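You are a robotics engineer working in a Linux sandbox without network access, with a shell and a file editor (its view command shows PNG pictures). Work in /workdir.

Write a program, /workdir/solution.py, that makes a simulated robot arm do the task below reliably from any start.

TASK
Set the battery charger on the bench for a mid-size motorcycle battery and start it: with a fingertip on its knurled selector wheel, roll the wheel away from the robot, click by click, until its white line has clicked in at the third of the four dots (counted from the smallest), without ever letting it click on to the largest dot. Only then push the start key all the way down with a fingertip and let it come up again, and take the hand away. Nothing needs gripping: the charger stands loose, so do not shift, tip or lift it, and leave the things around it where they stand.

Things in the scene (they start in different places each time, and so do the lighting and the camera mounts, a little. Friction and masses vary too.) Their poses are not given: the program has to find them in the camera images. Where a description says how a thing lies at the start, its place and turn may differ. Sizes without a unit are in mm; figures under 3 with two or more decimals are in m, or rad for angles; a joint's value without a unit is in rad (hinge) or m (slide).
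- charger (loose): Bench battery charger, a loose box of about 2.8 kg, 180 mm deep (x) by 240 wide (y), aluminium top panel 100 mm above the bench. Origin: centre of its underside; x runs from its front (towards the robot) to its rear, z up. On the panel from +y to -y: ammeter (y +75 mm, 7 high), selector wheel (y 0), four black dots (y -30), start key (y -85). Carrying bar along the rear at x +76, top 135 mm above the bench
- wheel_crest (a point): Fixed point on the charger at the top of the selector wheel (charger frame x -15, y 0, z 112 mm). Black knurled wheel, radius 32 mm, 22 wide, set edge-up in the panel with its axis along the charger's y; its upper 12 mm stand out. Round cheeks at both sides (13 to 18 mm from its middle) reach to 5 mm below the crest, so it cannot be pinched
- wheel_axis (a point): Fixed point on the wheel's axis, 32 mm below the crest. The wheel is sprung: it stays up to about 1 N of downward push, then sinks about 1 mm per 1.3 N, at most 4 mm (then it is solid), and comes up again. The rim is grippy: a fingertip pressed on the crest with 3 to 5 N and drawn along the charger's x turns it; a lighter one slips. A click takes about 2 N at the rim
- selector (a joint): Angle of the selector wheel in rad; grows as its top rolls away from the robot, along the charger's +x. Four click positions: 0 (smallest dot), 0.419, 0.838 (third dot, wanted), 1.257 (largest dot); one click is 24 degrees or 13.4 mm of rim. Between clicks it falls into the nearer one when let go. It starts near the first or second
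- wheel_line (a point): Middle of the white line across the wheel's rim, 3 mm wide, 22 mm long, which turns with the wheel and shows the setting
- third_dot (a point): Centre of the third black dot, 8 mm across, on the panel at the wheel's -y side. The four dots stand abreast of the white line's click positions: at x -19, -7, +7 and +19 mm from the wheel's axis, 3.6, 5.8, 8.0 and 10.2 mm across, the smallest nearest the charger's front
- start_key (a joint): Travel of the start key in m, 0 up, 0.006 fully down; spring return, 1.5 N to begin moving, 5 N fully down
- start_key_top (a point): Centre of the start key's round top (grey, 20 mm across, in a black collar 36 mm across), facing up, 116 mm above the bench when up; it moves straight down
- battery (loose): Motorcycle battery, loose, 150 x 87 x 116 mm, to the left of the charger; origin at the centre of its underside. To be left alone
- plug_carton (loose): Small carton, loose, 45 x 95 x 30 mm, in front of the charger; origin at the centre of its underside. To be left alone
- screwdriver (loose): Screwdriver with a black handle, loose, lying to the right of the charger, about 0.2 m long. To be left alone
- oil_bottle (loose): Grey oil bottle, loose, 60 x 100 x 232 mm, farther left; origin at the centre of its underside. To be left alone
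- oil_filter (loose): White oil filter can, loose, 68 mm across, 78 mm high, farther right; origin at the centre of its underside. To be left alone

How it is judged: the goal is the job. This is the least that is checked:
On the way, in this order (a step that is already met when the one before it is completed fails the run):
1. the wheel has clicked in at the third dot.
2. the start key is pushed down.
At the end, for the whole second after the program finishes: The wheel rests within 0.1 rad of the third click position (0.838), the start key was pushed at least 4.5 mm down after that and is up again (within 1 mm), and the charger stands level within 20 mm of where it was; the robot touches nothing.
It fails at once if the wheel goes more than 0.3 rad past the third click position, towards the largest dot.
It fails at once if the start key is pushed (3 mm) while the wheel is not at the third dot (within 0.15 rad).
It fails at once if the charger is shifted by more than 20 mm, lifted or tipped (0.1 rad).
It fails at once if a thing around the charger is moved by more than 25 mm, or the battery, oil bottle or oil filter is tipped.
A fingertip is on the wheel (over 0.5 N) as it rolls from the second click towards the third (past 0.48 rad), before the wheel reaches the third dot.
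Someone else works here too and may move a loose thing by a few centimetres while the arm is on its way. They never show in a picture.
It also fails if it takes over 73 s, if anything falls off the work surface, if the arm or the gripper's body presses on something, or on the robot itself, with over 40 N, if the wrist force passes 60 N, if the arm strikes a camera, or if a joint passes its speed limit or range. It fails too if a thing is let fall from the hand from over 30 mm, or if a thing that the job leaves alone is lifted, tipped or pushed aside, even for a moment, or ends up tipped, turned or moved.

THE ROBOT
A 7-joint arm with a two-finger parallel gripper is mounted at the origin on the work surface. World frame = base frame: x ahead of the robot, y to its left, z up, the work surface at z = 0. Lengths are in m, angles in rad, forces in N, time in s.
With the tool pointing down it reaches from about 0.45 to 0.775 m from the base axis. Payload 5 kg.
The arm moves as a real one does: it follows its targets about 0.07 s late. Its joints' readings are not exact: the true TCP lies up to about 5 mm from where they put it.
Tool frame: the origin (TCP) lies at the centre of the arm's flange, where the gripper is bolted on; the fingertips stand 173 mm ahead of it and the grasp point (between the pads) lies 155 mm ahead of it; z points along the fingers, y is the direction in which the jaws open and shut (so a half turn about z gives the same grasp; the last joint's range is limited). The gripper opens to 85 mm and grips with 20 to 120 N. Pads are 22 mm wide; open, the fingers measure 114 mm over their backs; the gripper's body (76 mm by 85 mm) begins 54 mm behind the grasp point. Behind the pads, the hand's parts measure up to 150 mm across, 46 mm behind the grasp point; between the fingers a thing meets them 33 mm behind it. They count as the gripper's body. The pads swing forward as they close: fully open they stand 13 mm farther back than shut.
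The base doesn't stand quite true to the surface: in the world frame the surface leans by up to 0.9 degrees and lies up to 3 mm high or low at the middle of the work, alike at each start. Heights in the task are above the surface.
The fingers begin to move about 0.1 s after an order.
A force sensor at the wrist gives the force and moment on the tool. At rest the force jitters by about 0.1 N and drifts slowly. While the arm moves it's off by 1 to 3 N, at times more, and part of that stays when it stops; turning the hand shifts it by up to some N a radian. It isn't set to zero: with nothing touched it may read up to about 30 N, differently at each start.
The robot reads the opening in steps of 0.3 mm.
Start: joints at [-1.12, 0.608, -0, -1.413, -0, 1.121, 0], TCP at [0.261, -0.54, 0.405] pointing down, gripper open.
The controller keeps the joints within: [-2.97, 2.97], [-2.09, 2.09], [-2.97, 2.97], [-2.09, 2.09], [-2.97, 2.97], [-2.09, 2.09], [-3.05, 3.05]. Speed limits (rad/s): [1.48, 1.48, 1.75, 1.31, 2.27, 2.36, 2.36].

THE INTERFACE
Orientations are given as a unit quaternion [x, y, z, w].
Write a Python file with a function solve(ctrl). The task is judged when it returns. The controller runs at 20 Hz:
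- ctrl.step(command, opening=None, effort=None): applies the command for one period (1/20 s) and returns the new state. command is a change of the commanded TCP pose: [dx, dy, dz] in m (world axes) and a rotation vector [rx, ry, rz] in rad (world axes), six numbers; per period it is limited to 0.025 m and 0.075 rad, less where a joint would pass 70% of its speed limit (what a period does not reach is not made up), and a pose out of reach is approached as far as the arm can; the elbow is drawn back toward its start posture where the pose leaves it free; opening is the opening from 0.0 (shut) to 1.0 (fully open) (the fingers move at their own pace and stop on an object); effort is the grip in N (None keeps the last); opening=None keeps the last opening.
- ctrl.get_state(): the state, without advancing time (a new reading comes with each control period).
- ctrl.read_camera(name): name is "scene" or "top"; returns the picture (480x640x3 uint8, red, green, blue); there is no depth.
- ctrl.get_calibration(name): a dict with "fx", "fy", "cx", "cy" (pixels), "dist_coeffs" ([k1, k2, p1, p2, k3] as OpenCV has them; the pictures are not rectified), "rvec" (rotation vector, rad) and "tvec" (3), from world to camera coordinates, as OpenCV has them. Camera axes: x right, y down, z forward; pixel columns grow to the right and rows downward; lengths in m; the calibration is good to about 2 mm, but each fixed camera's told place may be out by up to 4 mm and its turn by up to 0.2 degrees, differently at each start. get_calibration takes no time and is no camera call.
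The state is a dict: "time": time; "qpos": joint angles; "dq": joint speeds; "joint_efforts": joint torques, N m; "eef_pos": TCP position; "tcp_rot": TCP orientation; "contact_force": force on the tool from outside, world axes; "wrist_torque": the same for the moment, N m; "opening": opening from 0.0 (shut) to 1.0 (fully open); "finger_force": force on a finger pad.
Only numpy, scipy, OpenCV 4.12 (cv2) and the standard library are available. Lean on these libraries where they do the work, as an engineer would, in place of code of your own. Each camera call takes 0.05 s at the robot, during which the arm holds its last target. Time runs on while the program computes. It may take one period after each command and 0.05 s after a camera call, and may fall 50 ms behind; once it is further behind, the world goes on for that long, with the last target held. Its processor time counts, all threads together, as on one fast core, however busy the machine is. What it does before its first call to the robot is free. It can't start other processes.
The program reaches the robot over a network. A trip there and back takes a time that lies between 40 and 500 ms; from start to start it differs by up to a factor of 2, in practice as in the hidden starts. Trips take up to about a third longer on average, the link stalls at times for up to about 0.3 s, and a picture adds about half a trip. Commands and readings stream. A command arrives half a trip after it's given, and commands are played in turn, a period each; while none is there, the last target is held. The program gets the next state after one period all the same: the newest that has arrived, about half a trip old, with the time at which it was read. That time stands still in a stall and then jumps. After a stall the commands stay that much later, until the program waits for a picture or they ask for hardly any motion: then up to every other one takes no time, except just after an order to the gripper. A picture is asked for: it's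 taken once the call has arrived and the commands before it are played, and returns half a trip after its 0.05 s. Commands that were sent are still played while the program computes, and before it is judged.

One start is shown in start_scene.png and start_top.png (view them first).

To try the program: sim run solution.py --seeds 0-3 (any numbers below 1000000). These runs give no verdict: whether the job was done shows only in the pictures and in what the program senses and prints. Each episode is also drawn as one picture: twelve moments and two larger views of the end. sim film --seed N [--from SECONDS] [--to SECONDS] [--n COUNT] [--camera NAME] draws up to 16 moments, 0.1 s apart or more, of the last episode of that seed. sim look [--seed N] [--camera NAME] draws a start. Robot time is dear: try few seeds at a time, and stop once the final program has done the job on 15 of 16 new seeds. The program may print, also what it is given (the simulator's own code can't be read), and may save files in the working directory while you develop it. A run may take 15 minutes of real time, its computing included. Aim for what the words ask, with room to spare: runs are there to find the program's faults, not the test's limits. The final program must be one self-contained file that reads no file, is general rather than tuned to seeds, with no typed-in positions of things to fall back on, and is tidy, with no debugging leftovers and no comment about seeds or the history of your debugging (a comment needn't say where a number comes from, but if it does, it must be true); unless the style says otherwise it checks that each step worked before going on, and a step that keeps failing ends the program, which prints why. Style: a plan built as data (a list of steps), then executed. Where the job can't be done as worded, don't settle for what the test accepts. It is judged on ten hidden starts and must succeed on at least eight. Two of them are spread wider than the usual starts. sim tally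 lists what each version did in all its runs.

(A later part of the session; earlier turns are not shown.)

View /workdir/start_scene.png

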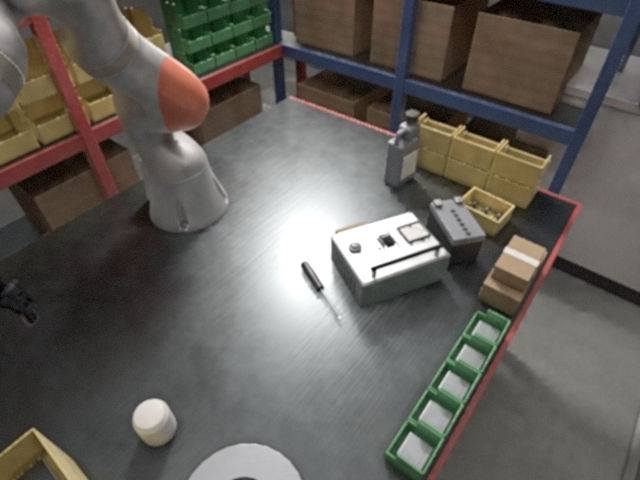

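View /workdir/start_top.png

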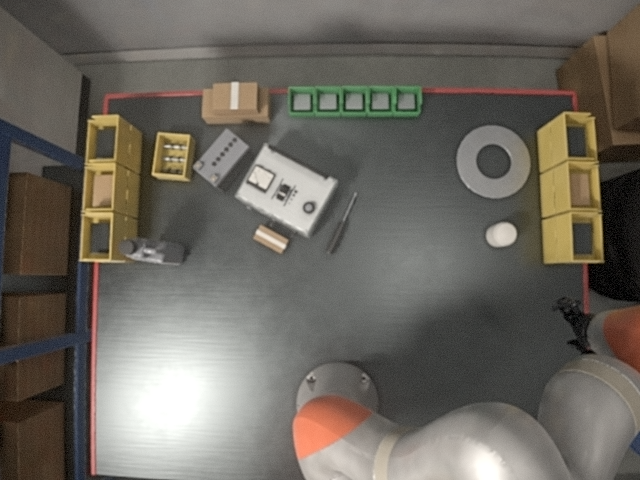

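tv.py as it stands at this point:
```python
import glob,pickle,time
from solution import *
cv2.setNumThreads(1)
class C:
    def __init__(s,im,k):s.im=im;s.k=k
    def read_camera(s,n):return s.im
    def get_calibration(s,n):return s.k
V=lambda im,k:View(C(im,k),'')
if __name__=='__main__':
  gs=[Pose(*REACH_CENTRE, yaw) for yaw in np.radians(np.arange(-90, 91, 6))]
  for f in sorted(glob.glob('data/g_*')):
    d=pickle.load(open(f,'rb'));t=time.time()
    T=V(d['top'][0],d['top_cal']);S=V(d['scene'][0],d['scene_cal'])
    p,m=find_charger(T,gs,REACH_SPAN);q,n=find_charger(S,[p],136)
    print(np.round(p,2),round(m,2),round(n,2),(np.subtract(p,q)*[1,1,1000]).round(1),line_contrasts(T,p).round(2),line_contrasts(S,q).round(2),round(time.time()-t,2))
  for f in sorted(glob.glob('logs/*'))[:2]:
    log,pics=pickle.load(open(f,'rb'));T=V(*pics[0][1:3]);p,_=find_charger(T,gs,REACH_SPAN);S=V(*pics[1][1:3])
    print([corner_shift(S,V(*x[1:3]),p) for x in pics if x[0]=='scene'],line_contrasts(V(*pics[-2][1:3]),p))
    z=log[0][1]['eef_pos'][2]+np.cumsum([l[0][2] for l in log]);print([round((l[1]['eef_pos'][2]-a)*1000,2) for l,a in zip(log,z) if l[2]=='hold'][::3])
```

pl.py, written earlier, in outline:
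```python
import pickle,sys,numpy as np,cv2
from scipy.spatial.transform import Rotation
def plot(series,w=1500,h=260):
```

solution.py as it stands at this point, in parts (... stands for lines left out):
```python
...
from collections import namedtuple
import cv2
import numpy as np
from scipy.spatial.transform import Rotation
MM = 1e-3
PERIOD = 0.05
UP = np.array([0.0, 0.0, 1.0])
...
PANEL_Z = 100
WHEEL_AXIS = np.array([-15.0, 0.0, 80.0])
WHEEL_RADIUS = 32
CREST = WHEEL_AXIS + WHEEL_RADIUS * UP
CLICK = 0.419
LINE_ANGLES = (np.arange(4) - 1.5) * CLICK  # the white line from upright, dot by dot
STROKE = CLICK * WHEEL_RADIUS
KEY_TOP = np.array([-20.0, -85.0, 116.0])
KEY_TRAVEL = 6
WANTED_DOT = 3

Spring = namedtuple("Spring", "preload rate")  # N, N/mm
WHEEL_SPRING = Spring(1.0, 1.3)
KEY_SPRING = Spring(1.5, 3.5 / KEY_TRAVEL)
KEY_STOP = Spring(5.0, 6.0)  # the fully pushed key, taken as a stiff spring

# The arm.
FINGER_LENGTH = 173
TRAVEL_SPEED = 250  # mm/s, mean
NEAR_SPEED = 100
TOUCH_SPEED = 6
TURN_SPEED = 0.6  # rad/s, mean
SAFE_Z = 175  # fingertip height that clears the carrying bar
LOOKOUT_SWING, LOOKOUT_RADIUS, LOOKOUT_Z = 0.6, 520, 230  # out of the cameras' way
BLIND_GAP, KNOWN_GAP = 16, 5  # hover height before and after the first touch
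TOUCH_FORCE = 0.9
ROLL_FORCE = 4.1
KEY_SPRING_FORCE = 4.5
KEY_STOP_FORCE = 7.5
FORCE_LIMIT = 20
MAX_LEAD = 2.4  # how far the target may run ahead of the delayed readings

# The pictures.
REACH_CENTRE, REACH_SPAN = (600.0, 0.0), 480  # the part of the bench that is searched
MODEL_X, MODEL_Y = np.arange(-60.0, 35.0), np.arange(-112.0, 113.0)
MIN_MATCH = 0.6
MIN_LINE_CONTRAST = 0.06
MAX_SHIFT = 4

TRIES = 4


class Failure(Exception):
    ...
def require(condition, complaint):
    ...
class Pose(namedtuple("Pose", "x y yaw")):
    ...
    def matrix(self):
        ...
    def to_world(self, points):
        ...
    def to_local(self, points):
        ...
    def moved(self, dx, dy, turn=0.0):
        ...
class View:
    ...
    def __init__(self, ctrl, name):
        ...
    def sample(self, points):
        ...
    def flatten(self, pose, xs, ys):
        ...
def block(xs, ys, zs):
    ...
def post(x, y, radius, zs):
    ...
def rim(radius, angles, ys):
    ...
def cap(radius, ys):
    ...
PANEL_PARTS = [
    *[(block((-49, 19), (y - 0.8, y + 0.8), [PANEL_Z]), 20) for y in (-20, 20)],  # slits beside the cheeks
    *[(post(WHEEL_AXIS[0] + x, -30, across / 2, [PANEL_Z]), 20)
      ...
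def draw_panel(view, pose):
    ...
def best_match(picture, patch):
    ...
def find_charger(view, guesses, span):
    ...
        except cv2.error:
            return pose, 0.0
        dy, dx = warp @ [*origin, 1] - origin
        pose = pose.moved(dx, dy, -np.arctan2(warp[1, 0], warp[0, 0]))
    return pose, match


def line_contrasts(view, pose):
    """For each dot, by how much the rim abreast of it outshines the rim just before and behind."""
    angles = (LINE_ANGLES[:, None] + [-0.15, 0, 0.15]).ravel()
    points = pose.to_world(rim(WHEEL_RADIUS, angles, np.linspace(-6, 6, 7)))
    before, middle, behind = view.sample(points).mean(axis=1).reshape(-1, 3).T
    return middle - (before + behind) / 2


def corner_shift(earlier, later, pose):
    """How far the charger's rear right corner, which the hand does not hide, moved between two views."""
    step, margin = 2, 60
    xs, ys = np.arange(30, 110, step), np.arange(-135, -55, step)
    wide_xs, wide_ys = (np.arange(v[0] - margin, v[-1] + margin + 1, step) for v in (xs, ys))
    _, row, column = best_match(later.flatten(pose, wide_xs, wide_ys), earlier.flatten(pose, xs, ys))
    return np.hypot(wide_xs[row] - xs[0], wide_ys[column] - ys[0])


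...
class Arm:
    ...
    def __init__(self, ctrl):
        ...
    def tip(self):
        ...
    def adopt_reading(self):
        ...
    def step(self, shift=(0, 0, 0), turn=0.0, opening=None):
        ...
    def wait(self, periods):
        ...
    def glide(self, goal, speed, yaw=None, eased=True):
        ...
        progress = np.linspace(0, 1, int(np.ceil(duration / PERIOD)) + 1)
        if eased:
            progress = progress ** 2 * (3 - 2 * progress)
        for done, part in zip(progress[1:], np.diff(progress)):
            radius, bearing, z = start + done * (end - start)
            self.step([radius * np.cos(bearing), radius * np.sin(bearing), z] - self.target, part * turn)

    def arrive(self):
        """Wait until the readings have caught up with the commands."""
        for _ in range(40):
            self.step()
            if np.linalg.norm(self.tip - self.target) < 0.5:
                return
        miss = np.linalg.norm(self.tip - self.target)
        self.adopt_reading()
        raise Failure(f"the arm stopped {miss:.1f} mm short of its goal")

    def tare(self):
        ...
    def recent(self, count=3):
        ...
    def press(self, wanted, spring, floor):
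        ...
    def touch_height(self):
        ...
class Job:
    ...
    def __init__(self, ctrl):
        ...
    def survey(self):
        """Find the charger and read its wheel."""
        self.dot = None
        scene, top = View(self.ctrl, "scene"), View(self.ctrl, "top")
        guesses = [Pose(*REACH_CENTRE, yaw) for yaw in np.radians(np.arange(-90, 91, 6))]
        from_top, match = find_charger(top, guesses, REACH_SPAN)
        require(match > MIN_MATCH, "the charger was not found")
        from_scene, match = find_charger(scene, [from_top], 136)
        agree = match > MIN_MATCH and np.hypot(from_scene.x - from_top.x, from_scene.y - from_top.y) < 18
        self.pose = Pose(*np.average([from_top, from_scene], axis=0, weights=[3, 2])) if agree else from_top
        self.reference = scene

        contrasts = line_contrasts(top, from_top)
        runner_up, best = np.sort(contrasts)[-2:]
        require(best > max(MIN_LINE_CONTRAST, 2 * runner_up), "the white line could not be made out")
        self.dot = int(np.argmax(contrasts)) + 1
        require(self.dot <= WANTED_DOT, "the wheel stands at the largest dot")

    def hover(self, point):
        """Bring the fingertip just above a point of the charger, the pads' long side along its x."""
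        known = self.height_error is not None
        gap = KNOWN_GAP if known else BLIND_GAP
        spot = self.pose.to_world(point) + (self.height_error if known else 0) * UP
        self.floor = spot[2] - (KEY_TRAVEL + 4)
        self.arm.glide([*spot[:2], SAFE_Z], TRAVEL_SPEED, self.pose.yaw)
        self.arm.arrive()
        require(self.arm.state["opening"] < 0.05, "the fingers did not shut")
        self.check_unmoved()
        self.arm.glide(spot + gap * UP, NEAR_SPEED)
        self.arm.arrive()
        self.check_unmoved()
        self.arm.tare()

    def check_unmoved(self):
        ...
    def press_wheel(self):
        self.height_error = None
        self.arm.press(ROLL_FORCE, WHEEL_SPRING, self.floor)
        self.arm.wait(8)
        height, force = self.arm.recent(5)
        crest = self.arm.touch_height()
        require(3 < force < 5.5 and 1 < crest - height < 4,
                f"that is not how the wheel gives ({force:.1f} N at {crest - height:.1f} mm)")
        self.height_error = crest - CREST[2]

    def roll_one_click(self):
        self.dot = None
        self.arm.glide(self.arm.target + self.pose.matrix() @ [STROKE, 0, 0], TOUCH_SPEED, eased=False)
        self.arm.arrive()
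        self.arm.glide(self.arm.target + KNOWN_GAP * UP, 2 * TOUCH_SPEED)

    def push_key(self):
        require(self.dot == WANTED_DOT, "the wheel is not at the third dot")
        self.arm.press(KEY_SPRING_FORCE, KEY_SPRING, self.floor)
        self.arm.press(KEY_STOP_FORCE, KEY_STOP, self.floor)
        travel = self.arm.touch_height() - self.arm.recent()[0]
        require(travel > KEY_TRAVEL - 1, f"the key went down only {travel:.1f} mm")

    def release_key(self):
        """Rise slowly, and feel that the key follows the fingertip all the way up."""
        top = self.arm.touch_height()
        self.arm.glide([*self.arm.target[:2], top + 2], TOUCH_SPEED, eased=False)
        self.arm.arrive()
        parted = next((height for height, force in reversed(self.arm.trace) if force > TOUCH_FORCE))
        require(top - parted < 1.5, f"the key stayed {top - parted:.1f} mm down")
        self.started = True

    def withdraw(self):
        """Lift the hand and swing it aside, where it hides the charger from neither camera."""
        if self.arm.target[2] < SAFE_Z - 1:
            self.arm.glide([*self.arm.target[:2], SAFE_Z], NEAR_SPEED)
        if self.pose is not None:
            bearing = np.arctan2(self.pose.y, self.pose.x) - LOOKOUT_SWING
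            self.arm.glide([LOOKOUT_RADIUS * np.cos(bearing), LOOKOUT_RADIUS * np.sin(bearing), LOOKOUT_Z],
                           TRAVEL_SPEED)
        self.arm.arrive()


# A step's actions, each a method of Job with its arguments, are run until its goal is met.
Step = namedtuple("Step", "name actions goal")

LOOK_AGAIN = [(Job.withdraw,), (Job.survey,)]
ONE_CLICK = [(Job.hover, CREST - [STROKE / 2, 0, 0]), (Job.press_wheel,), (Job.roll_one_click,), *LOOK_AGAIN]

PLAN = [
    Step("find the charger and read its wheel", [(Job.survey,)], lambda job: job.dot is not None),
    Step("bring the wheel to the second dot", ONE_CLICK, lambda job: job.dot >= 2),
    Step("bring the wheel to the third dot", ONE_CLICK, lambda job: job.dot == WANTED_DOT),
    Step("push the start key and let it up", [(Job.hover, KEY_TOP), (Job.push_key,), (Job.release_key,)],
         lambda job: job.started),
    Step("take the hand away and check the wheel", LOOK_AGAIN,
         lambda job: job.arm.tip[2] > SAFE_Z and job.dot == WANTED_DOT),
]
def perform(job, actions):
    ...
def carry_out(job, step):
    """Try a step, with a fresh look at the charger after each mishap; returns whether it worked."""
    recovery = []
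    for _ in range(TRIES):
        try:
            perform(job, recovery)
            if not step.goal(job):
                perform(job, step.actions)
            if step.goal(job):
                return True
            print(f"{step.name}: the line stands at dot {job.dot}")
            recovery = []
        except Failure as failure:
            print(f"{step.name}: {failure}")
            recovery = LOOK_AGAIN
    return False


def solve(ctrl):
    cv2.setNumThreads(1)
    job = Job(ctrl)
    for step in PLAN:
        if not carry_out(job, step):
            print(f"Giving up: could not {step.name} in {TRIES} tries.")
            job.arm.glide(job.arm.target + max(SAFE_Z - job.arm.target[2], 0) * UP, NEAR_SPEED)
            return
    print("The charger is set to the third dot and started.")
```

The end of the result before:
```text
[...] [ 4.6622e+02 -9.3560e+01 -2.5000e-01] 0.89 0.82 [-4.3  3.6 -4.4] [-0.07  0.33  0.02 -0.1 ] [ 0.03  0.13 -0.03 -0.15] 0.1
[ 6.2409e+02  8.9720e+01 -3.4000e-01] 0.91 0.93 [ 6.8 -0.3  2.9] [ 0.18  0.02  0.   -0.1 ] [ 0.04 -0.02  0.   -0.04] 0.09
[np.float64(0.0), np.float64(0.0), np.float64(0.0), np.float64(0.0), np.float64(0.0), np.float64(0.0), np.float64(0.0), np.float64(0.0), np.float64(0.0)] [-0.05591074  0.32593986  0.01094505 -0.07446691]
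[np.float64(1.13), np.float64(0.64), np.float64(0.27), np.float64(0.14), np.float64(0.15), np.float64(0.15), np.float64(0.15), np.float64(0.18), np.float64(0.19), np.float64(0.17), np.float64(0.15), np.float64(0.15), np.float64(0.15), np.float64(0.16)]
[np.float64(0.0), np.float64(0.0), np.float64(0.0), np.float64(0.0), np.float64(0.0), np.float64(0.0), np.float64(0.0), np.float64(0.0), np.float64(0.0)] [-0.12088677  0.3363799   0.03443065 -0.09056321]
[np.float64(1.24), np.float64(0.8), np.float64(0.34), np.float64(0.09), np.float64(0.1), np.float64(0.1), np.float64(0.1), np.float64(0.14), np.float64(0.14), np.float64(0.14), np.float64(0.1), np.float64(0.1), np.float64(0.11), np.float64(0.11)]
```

```bash
cd /workdir; cat > tv2.py <<'E'
from tv import *
from pl import plot
gs=[Pose(*REACH_CENTRE, yaw) for yaw in np.radians(np.arange(-90, 91, 6))];o=[]
for f in sorted(glob.glob('data/g_*')):
    d=pickle.load(open(f,'rb'));T=V(d['top'][0],d['top_cal']);p,m=find_charger(T,gs,REACH_SPAN)
    a=np.linspace(-.95,.95,60);pr=T.sample(p.to_world(rim(32,a,np.linspace(-6,6,7)))).mean(1)
    im=(T.flatten(p,np.arange(-55,25,.33),np.arange(-35,35,.33))*255).clip(0,255).astype(np.uint8).T[:200,:200+40]
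    o.append(np.vstack([cv2.resize(cv2.cvtColor(im,8),(360,240)),plot([(a/.419+1.5,pr),(a/.419+1.5,0*a)],360,160)]))
cv2.imwrite('pics/b.png',np.vstack([np.hstack(o[i:i+5]) for i in range(0,20,5)]))
E
python tv2.py; cat solution.py rec.py > t.py; sim run t.py --seeds 0-2
```

View /workdir/pics/b.png

```text
seed 0: ran (46.27 s, 0.35 s of it while the program computed)
  peaks (forces smoothed over 0.04 s; joint_speed as a share of its limit): {'wrist_N': 11.1, 'joint_speed': 0.4}
  printed:
    The charger is set to the third dot and started.
    log logs/1799220686626673728.pkl
seed 1: ran (45.14 s, 0.38 s of it while the program computed)
  peaks (forces smoothed over 0.04 s; joint_speed as a share of its limit): {'wrist_N': 13.69, 'joint_speed': 0.41}
  printed:
    The charger is set to the third dot and started.
    log logs/1799220685240489326.pkl
seed 2: ran (43.75 s, 0.36 s of it while the program computed)
  peaks (forces smoothed over 0.04 s; joint_speed as a share of its limit): {'wrist_N': 7.98, 'joint_speed': 0.46}
  printed:
    The charger is set to the third dot and started.
    log logs/1799220683743181185.pkl
seed 0 drawn, picture: /workdir/pics/film_25_0.png
seed 1 drawn, picture: /workdir/pics/film_25_1.png
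seed 2 drawn, picture: /workdir/pics/film_25_2.png
3 run
```

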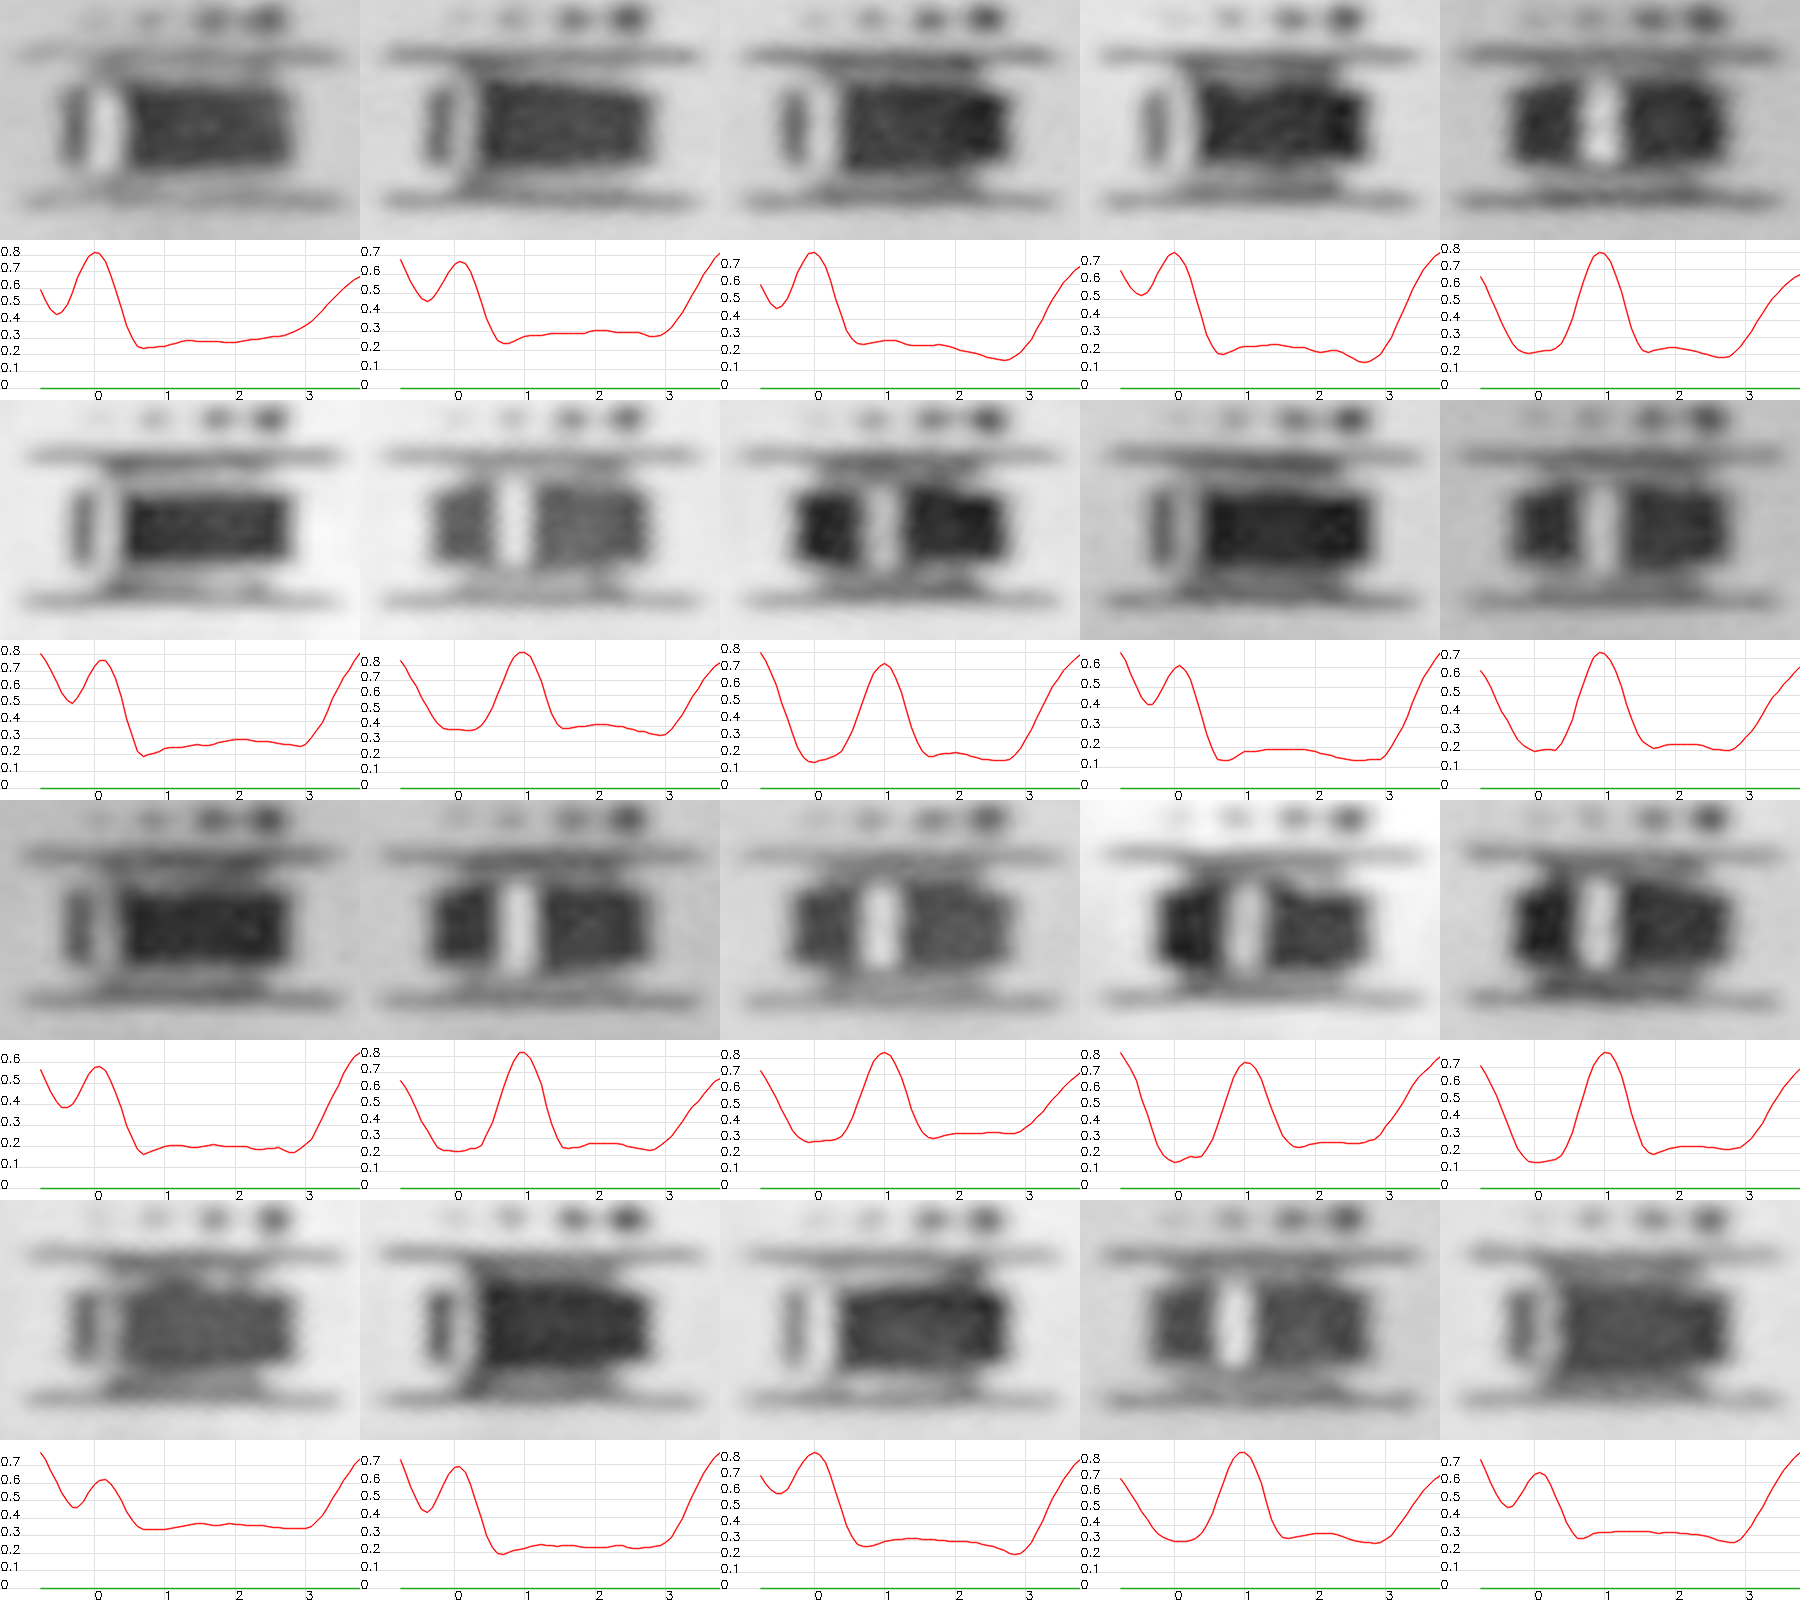

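```bash
cd /workdir; python pl.py 22 45 logs/1799220686626673728.pkl logs/1799220685240489326.pkl; sim film --seed 1 --from 34 --to 42 --n 12
```

View /workdir/pics/a.png

View /workdir/pics/film_25_2.png

```text
picture: /workdir/pics/part_0_1.png
```

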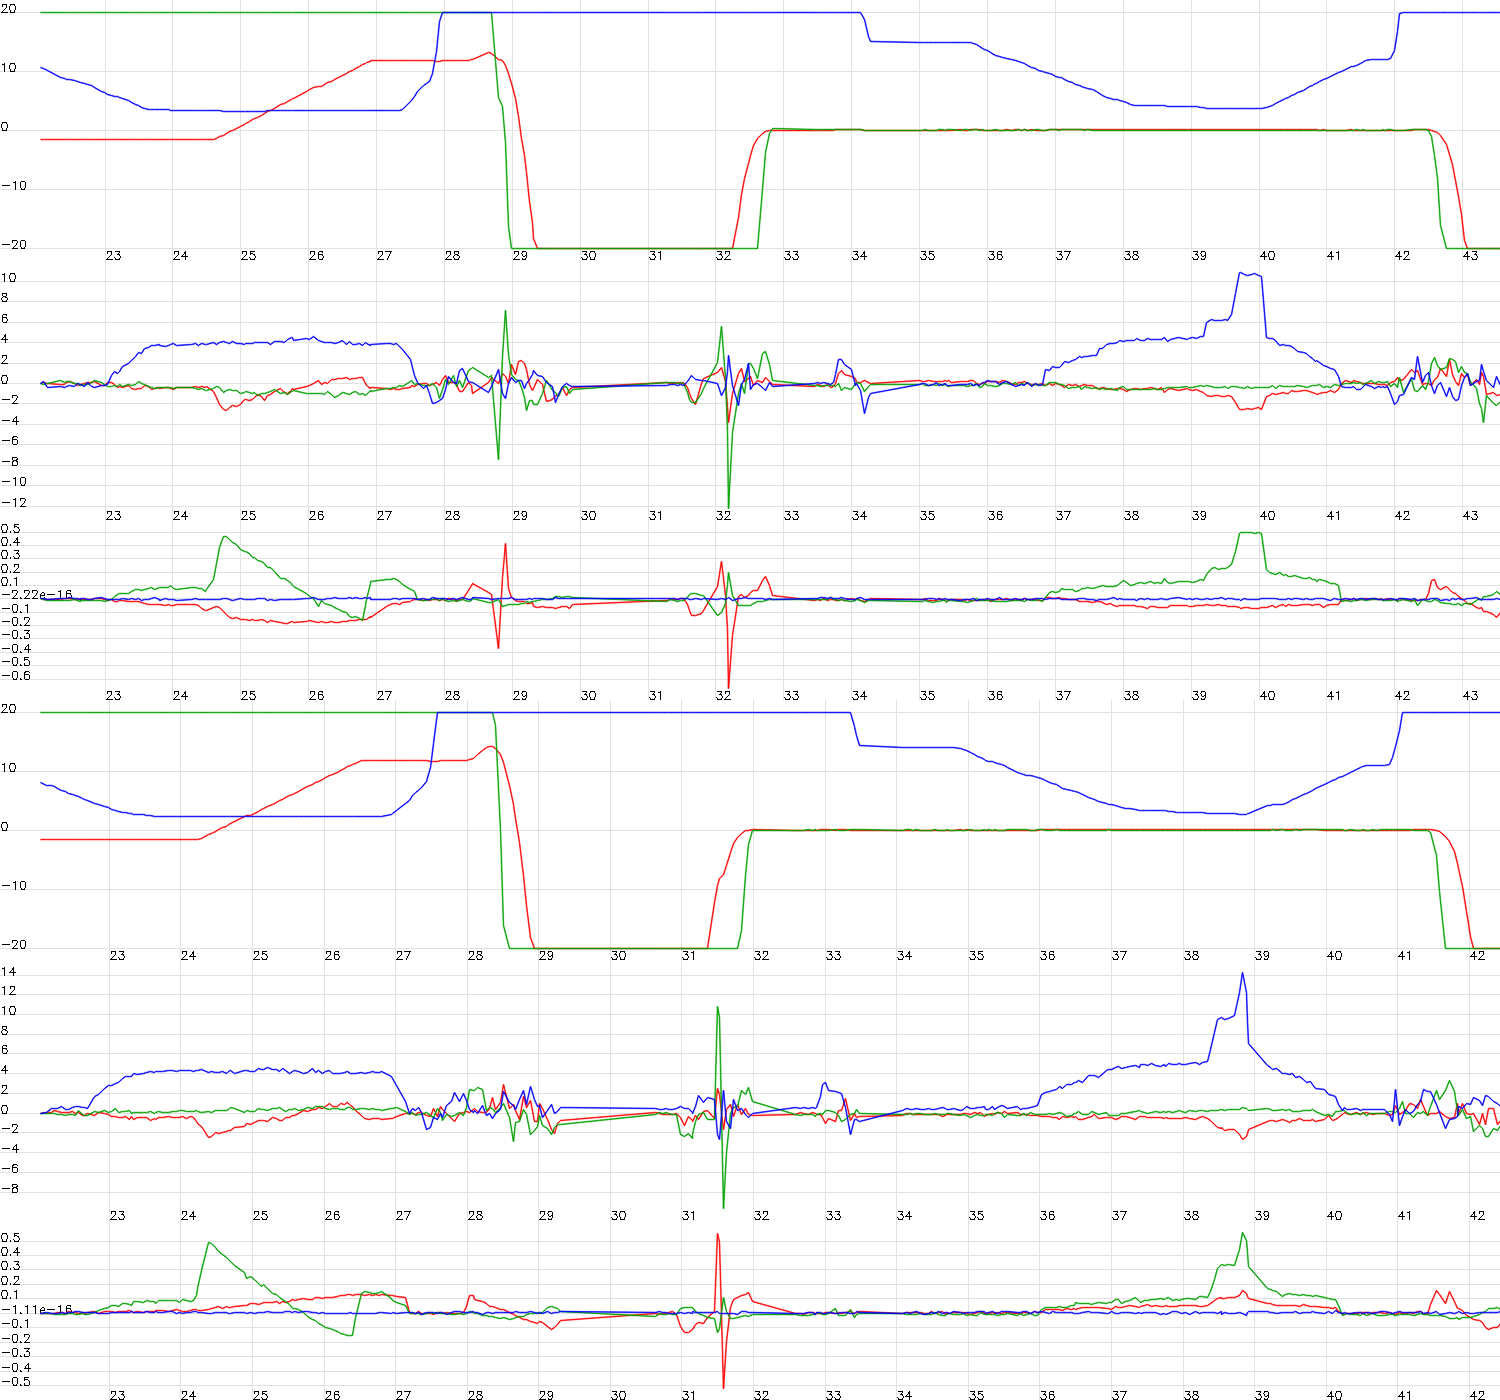

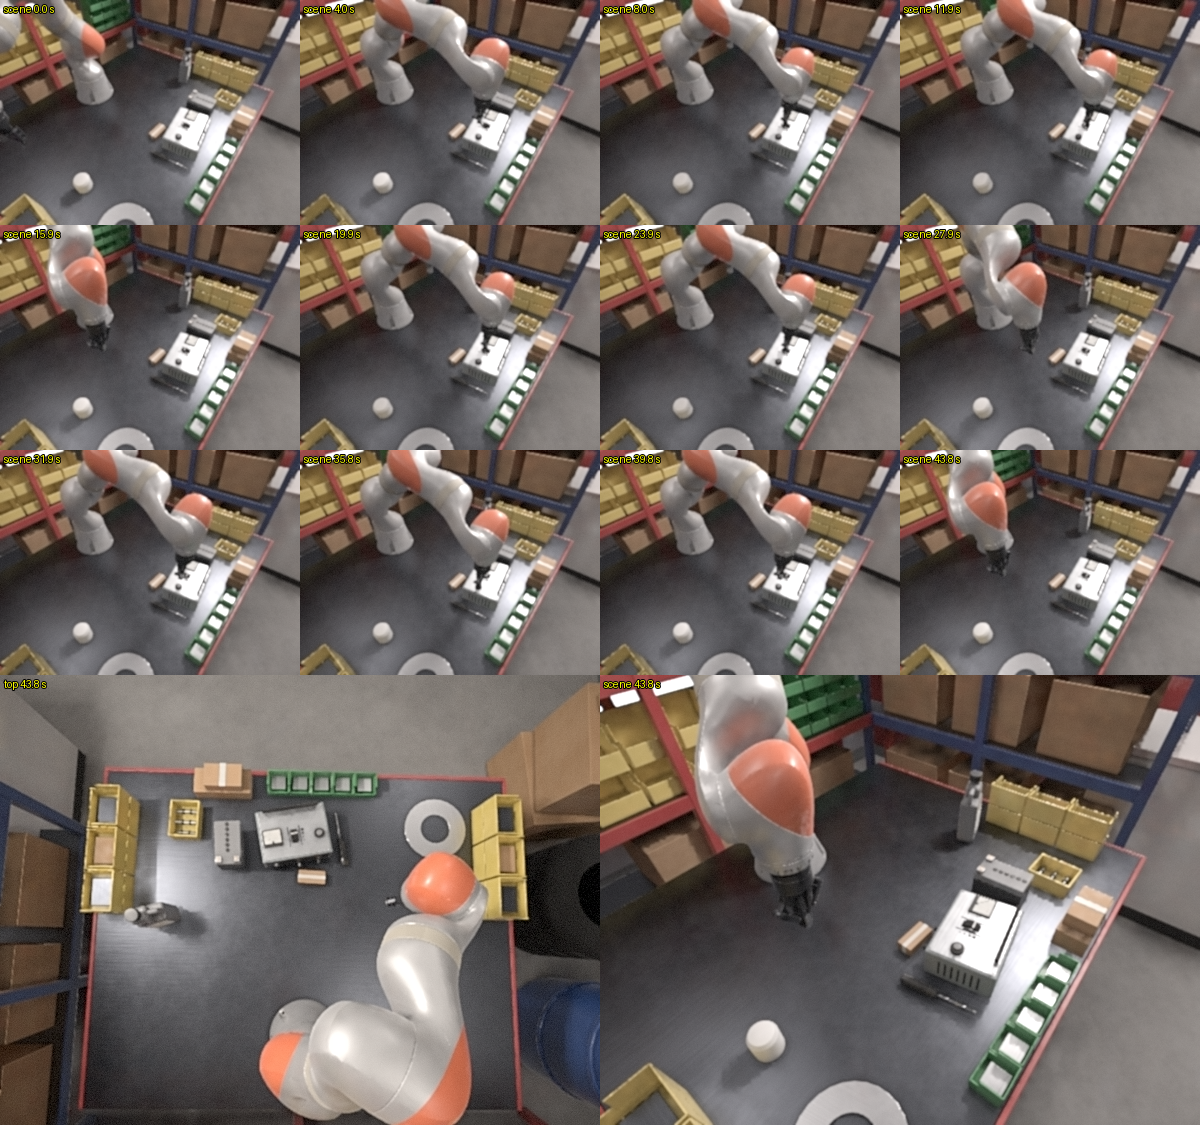

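```bash
cd /workdir; python - <<'E'
s=open('solution.py').read()
def rep(a,b):
    global s
    assert s.count(a)==1,a
    s=s.replace(a,b)
a=s.index('def line_contrasts');b=s.index('def corner_shift')
s=s[:a]+'''def rim_brightness(view, pose):
    """Brightness of the rim abreast of each dot, taken a little towards the crest, clear of the bright panel."""
    points = rim(WHEEL_RADIUS, 0.93 * LINE_ANGLES, np.linspace(-6, 6, 7))
    return view.sample(pose.to_world(points)).mean(axis=1)


'''+s[b:]
rep('''        contrasts = line_contrasts(top, from_top)
        runner_up, best = np.sort(contrasts)[-2:]
        require(best > max(MIN_LINE_CONTRAST, 2 * runner_up), "the white line could not be made out")
        self.dot = int(np.argmax(contrasts)) + 1
''','''        brightness = rim_brightness(top, from_top)
        runner_up, best = np.sort(brightness)[-2:]
        require(best - runner_up > MIN_LINE_CONTRAST, "the white line could not be made out")
        self.dot = int(np.argmax(brightness)) + 1
''')
rep('MIN_LINE_CONTRAST = 0.06','MIN_LINE_CONTRAST = 0.08')
rep('MAX_LEAD = 2.4','MAX_LEAD = 2.0')
rep('KEY_STOP_FORCE = 7.5','KEY_STOP_FORCE = 7.0')
rep('KEY_STOP = Spring(5.0, 6.0)','KEY_STOP = Spring(5.0, 4.5)')
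a=s.index('    def arrive(self)');b=s.index('    def tare')
s=s[:a]+'''    def move(self, goal, speed, yaw=None, eased=True):
        """Glide and wait until the readings show the goal; what the controller cut short is made up once."""
        for _ in range(2):
            self.glide(goal, speed, yaw, eased)
            for _ in range(30):
                self.step()
                if np.linalg.norm(self.tip - goal) < 0.5:
                    return
            self.adopt_reading()
        raise Failure(f"the arm stopped {np.linalg.norm(self.tip - goal):.1f} mm short of its goal")

    def rise(self):
        """Send the fingertip straight up to the safe height, if it is below."""
        if self.target[2] < SAFE_Z - 1:
            self.glide([*self.target[:2], SAFE_Z], NEAR_SPEED)

'''+s[b:]
rep('''        self.arm.glide([*spot[:2], SAFE_Z], TRAVEL_SPEED, self.pose.yaw)
        self.arm.arrive()
''','''        self.arm.move([*spot[:2], SAFE_Z], TRAVEL_SPEED, self.pose.yaw)
''')
rep('''        self.arm.glide(spot + gap * UP, NEAR_SPEED)
        self.arm.arrive()
''','''        self.arm.move(spot + gap * UP, NEAR_SPEED)
''')
rep('''        self.arm.glide(self.arm.target + self.pose.matrix() @ [STROKE, 0, 0], TOUCH_SPEED, eased=False)
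        self.arm.arrive()
''','''        self.arm.move(self.arm.target + self.pose.matrix() @ [STROKE, 0, 0], TOUCH_SPEED, eased=False)
''')
rep('''        self.arm.glide([*self.arm.target[:2], top + 2], TOUCH_SPEED, eased=False)
        self.arm.arrive()
''','''        self.arm.move([*self.arm.target[:2], top + 2], TOUCH_SPEED, eased=False)
''')
a=s.index('        if self.arm.target[2] < SAFE_Z - 1');b=s.index("\n\n# A step's")
s=s[:a]+'''        self.arm.rise()
        if self.pose is not None:
            bearing = np.arctan2(self.pose.y, self.pose.x) - LOOKOUT_SWING
            self.arm.move([LOOKOUT_RADIUS * np.cos(bearing), LOOKOUT_RADIUS * np.sin(bearing), LOOKOUT_Z],
                          TRAVEL_SPEED)
'''+s[b:]
rep('job.arm.glide(job.arm.target + max(SAFE_Z - job.arm.target[2], 0) * UP, NEAR_SPEED)','job.arm.rise()')
rep('''        self.height_error = crest - CREST[2]
''','''        self.height_error = crest - CREST[2]
        print(f"Pressing the wheel with {force:.1f} N, {crest - height:.1f} mm deep.")
''')
rep('''only {travel:.1f} mm")
''','''only {travel:.1f} mm")
        print(f"The key went {travel:.1f} mm down to its stop.")
''')
rep('''        require(self.dot <= WANTED_DOT''','''        print(f"Charger at x {self.pose.x:.0f}, y {self.pose.y:.0f} mm, turned {np.degrees(self.pose.yaw):.0f} deg; "
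              f"line at dot {self.dot}.")
        require(self.dot <= WANTED_DOT''')
rep('''print(f"{step.name}: the line stands at dot {job.dot}")''','''print(f"{step.name}: not reached")''')
open('solution.py','w').write(s)
E
mkdir old; mv logs/* old; cat solution.py rec.py > t.py; sim run t.py --seeds 20-27 | grep -v drawn
cat > an.py <<'E'
from tv import *
import sys,solution
gs=[Pose(*REACH_CENTRE, yaw) for yaw in np.radians(np.arange(-90, 91, 6))]
for f in sys.argv[1:]:
    log,pics=pickle.load(open(f,'rb'));print(f);o=[]
    for i,x in enumerate(pics):
        v=V(*x[1:3])
        if x[0]=='top':
            p,m=find_charger(v,gs,REACH_SPAN);q,n=find_charger(ref,[p],136)
            print(' ',o,'\n  t%.1f'%x[3]['time'],round(m,2),round(n,2),np.subtract(p,q)[:2].round(1),rim_brightness(v,p).round(2),end='');o=[]
        elif i+1<len(pics) and pics[i+1][0]=='top': ref=v
        else:
            xs, ys = np.arange(30, 110, 2), np.arange(-135, -55, 2)
            o.append((float(round(corner_shift(ref,v,p),1)),round(best_match(v.flatten(p,xs,ys),ref.flatten(p,xs,ys))[0],2)))
    print()
E
python an.py logs/*
```

```text
seed 20: ran (29.45 s, 0.27 s of it while the program computed)
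  peaks (forces smoothed over 0.04 s; joint_speed as a share of its limit): {'wrist_N': 15.79, 'joint_speed': 0.41}
  printed:
    Charger at x 493, y 41 mm, turned -1 deg; line at dot 2.
    Pressing the wheel with 4.0 N, 2.8 mm deep.
    Charger at x 494, y 41 mm, turned -1 deg; line at dot 3.
    The key went 6.1 mm down to its stop.
    Charger at x 494, y 41 mm, turned -1 deg; line at dot 3.
    The charger is set to the third dot and started.
    log logs/1799220787102737584.pkl
seed 21: ran (34.68 s, 0.31 s of it while the program computed)
  peaks (forces smoothed over 0.04 s; joint_speed as a share of its limit): {'wrist_N': 9.73, 'joint_speed': 0.35}
  printed:
    Charger at x 681, y -12 mm, turned -9 deg; line at dot 2.
    Pressing the wheel with 4.2 N, 3.0 mm deep.
    Charger at x 681, y -12 mm, turned -9 deg; line at dot 3.
    The key went 6.1 mm down to its stop.
    Charger at x 681, y -12 mm, turned -9 deg; line at dot 3.
    The charger is set to the third dot and started.
    log logs/1799220790456428983.pkl
seed 22: ran (44.76 s, 0.34 s of it while the program computed)
  peaks (forces smoothed over 0.04 s; joint_speed as a share of its limit): {'wrist_N': 12.94, 'joint_speed': 0.42}
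  printed:
    Charger at x 533, y -30 mm, turned -11 deg; line at dot 1.
    Pressing the wheel with 4.1 N, 2.6 mm deep.
    Charger at x 533, y -30 mm, turned -11 deg; line at dot 2.
    Pressing the wheel with 4.0 N, 2.5 mm deep.
    Charger at x 533, y -30 mm, turned -11 deg; line at dot 3.
    The key went 6.4 mm down to its stop.
    Charger at x 533, y -30 mm, turned -11 deg; line at dot 3.
    The charger is set to the third dot and started.
    log logs/1799220800892077837.pkl
seed 23: ran (45.92 s, 0.37 s of it while the program computed)
  peaks (forces smoothed over 0.04 s; joint_speed as a share of its limit): {'wrist_N': 8.99, 'joint_speed': 0.37}
  printed:
    Charger at x 605, y -138 mm, turned -25 deg; line at dot 1.
    Pressing the wheel with 3.9 N, 2.6 mm deep.
    Charger at x 605, y -138 mm, turned -25 deg; line at dot 2.
    Pressing the wheel with 4.0 N, 2.6 mm deep.
    Charger at x 605, y -138 mm, turned -25 deg; line at dot 3.
    The key went 6.1 mm down to its stop.
    Charger at x 605, y -138 mm, turned -25 deg; line at dot 3.
    The charger is set to the third dot and started.
    log logs/1799220802159805953.pkl
seed 24: ran (32.45 s, 0.28 s of it while the program computed)
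  peaks (forces smoothed over 0.04 s; joint_speed as a share of its limit): {'wrist_N': 11.42, 'joint_speed': 0.42}
  printed:
    Charger at x 536, y -22 mm, turned 6 deg; line at dot 2.
    Pressing the wheel with 4.0 N, 2.4 mm deep.
    Charger at x 536, y -22 mm, turned 6 deg; line at dot 3.
    The key went 6.4 mm down to its stop.
    Charger at x 535, y -22 mm, turned 6 deg; line at dot 3.
    The charger is set to the third dot and started.
    log logs/1799220819483646454.pkl
seed 25: ran (40.56 s, 0.38 s of it while the program computed)
  peaks (forces smoothed over 0.04 s; joint_speed as a share of its limit): {'wrist_N': 7.72, 'joint_speed': 0.38}
  printed:
    Charger at x 599, y -115 mm, turned -7 deg; line at dot 1.
    Pressing the wheel with 3.8 N, 2.6 mm deep.
    Charger at x 599, y -115 mm, turned -7 deg; line at dot 2.
    Pressing the wheel with 4.0 N, 2.6 mm deep.
    Charger at x 599, y -115 mm, turned -7 deg; line at dot 3.
    The key went 6.2 mm down to its stop.
    Charger at x 599, y -115 mm, turned -7 deg; line at dot 3.
    The charger is set to the third dot and started.
    log logs/1799220830964927006.pkl
seed 26: ran (39.7 s, 0.33 s of it while the program computed)
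  peaks (forces smoothed over 0.04 s; joint_speed as a share of its limit): {'wrist_N': 16.08, 'joint_speed': 0.41}
  printed:
    Charger at x 474, y -22 mm, turned 11 deg; line at dot 1.
    Pressing the wheel with 4.3 N, 2.9 mm deep.
    Charger at x 473, y -22 mm, turned 11 deg; line at dot 2.
    Pressing the wheel with 4.1 N, 2.5 mm deep.
    Charger at x 473, y -22 mm, turned 11 deg; line at dot 3.
    The key went 6.4 mm down to its stop.
    Charger at x 473, y -22 mm, turned 11 deg; line at dot 3.
    The charger is set to the third dot and started.
    log logs/1799220843070463155.pkl
seed 27: ran (29.87 s, 0.29 s of it while the program computed)
  peaks (forces smoothed over 0.04 s; joint_speed as a share of its limit): {'wrist_N': 11.67, 'joint_speed': 0.39}
  printed:
    Charger at x 561, y -88 mm, turned -11 deg; line at dot 2.
    Pressing the wheel with 4.4 N, 2.7 mm deep.
    Charger at x 561, y -88 mm, turned -11 deg; line at dot 3.
    The key went 6.4 mm down to its stop.
    Charger at x 561, y -88 mm, turned -11 deg; line at dot 3.
    The charger is set to the third dot and started.
    log logs/1799220832851260046.pkl
8 run
logs/1799220787102737584.pkl
  [] 
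  t0.7 0.86 0.86 [-0.8 -1. ] [0.12 0.64 0.16 0.14]  [(2.0, 0.91), (2.0, 0.9)] 
  t16.6 0.9 0.81 [-1.  -0.7] [0.24 0.26 0.77 0.2 ]  [(0.0, 0.99), (0.0, 0.95)] 
  t27.9 0.9 0.81 [-1.  -0.7] [0.24 0.28 0.77 0.19]
logs/1799220790456428983.pkl
  [] 
  t1.0 0.84 0.84 [ 7.2 -1.4] [0.39 0.81 0.45 0.47]  [(0.0, 0.98), (0.0, 0.97)] 
  t18.5 0.82 0.82 [ 7.1 -1.6] [0.37 0.42 0.79 0.41]  [(0.0, 0.99), (0.0, 1.0)] 
  t33.1 0.82 0.82 [ 7.1 -1.6] [0.37 0.41 0.8  0.41]
logs/1799220800892077837.pkl
  [] 
  t0.9 0.9 0.88 [ 2.8 -4.9] [0.72 0.29 0.31 0.34]  [(0.0, 0.98), (0.0, 0.98)] 
  t17.6 0.88 0.86 [ 3.1 -4.9] [0.18 0.82 0.29 0.34]  [(0.0, 0.99), (0.0, 0.98)] 
  t30.9 0.88 0.85 [ 3.1 -4.9] [0.21 0.28 0.8  0.29]  [(0.0, 0.99), (0.0, 0.99)] 
  t43.2 0.88 0.85 [ 3.1 -4.9] [0.2  0.28 0.8  0.29]
logs/1799220802159805953.pkl
  [] 
  t0.8 0.77 0.92 [ 2.4 -7. ] [0.56 0.25 0.25 0.31]  [(0.0, 1.0), (0.0, 0.99)] 
  t17.4 0.75 0.89 [ 2.5 -7. ] [0.11 0.69 0.24 0.39]  [(0.0, 1.0), (0.0, 1.0)] 
  t31.2 0.75 0.88 [ 2.6 -7. ] [0.16 0.21 0.68 0.28]  [(0.0, 1.0), (0.0, 1.0)] 
  t44.4 0.75 0.88 [ 2.6 -7. ] [0.16 0.22 0.68 0.28]
logs/1799220819483646454.pkl
  [] 
  t0.9 0.89 0.89 [-1.1  5.7] [0.23 0.82 0.28 0.25]  [(0.0, 1.0), (0.0, 0.99)] 
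  t17.8 0.88 0.88 [-1.1  5.8] [0.23 0.27 0.82 0.25]  [(0.0, 1.0), (0.0, 1.0)] 
  t30.9 0.88 0.88 [-1.1  5.8] [0.24 0.27 0.82 0.25]
logs/1799220830964927006.pkl
  [] 
  t0.7 0.78 0.88 [-3.1  3.9] [0.55 0.39 0.4  0.4 ]  [(0.0, 0.99), (0.0, 0.99)] 
  t15.3 0.76 0.85 [-2.9  3.9] [0.29 0.69 0.37 0.38]  [(0.0, 0.99), (0.0, 0.99)] 
  t27.6 0.75 0.84 [-2.8  3.9] [0.31 0.37 0.63 0.39]  [(0.0, 1.0), (0.0, 1.0)] 
  t39.0 0.75 0.84 [-2.8  3.9] [0.31 0.37 0.63 0.39]
logs/1799220832851260046.pkl
  [] 
  t0.7 0.84 0.82 [ 2.5 -5. ] [0.18 0.83 0.26 0.41]  [(0.0, 0.99), (0.0, 0.97)] 
  t16.5 0.84 0.8 [ 2.6 -5. ] [0.14 0.28 0.82 0.33]  [(0.0, 1.0), (0.0, 0.99)] 
  t28.3 0.84 0.8 [ 2.5 -5. ] [0.15 0.28 0.82 0.33]
logs/1799220843070463155.pkl
  [] 
  t0.7 0.9 0.89 [-4.7 -3.8] [0.8  0.33 0.31 0.23]  [(0.0, 0.97), (2.0, 0.96)] 
  t15.7 0.85 0.91 [-4.4 -3.3] [0.23 0.76 0.29 0.23]  [(2.0, 0.98), (2.0, 0.96)] 
  t27.8 0.85 0.91 [-4.3 -3.3] [0.26 0.28 0.74 0.21]  [(0.0, 0.99), (0.0, 1.0)] 
  t38.2 0.85 0.91 [-4.3 -3.3] [0.26 0.29 0.74 0.21]
```

```bash
cd /workdir; cat > an2.py <<'E'
from tv import *
import sys
gs=[Pose(*REACH_CENTRE, yaw) for yaw in np.radians(np.arange(-90, 91, 6))];rows=[]
for f in sys.argv[1:]:
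    log,pics=pickle.load(open(f,'rb'));tops=[x for x in pics if x[0]=='top'];o=[]
    for x in (tops[0],tops[-1]):
        v=V(*x[1:3]);p,m=find_charger(v,gs,REACH_SPAN)
        im=cv2.cvtColor((v.flatten(p,np.arange(-100,100,.4),np.arange(-130,130,.4))*255).clip(0,255).astype(np.uint8),8)
        e=cv2.Canny(cv2.resize(draw_panel(v,p),None,fx=2.5,fy=2.5,interpolation=cv2.INTER_CUBIC).clip(0,255).astype(np.uint8),20,40)
        if x is tops[0]: im[100:100+e.shape[0],45:45+e.shape[1]][e>0]=(0,0,255)
        o.append(im[::-1,::-1])
    rows.append(np.hstack(o))
cv2.imwrite('pics/b.png',np.vstack(rows))
E
python an2.py logs/1799220802159805953.pkl logs/1799220830964927006.pkl
cat > fake.py <<'E'
class _Shift:
    def __init__(s,c): s.c=c;s.n=0
    def step(s,*a,**k): return s.c.step(*a,**k)
    def get_state(s): return s.c.get_state()
    def read_camera(s,n): s.n+=1;return s.c.read_camera(n)
    def get_calibration(s,n):
        k=dict(s.c.get_calibration(n))
        if s.n<=3: k['tvec']=k['tvec']+cv2.Rodrigues(k['rvec'])[0]@[-.025,.02,0]
        return k
_s2=solve
def solve(c): _s2(_Shift(c))
E
cat solution.py fake.py > t.py; sim run t.py --seeds 28-29
```

View /workdir/pics/b.png

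```text
seed 28: ran (59.85 s, 0.42 s of it while the program computed)
  peaks (forces smoothed over 0.04 s; joint_speed as a share of its limit): {'wrist_N': 8.7, 'joint_speed': 0.4}
  printed:
    Charger at x 722, y 99 mm, turned -18 deg; line at dot 1.
    bring the wheel to the second dot: the charger has been moved by about 32 mm
    Charger at x 697, y 119 mm, turned -18 deg; line at dot 1.
    Pressing the wheel with 3.9 N, 2.5 mm deep.
    Charger at x 697, y 119 mm, turned -18 deg; line at dot 2.
    Pressing the wheel with 3.9 N, 2.6 mm deep.
    Charger at x 697, y 119 mm, turned -18 deg; line at dot 3.
    The key went 6.6 mm down to its stop.
    Charger at x 697, y 119 mm, turned -18 deg; line at dot 3.
    The charger is set to the third dot and started.
seed 29: ran (39.49 s, 0.37 s of it while the program computed)
  peaks (forces smoothed over 0.04 s; joint_speed as a share of its limit): {'wrist_N': 12.68, 'joint_speed': 0.42}
  printed:
    Charger at x 522, y -6 mm, turned -21 deg; line at dot 2.
    bring the wheel to the third dot: the charger has been moved by about 32 mm
    Charger at x 497, y 14 mm, turned -21 deg; line at dot 2.
    Pressing the wheel with 4.1 N, 2.6 mm deep.
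    Charger at x 497, y 14 mm, turned -21 deg; line at dot 3.
    The key went 6.2 mm down to its stop.
    Charger at x 497, y 14 mm, turned -21 deg; line at dot 3.
    The charger is set to the third dot and started.
seed 28 drawn, picture: /workdir/pics/film_35_28.png
seed 29 drawn, picture: /workdir/pics/film_35_29.png
2 run
```

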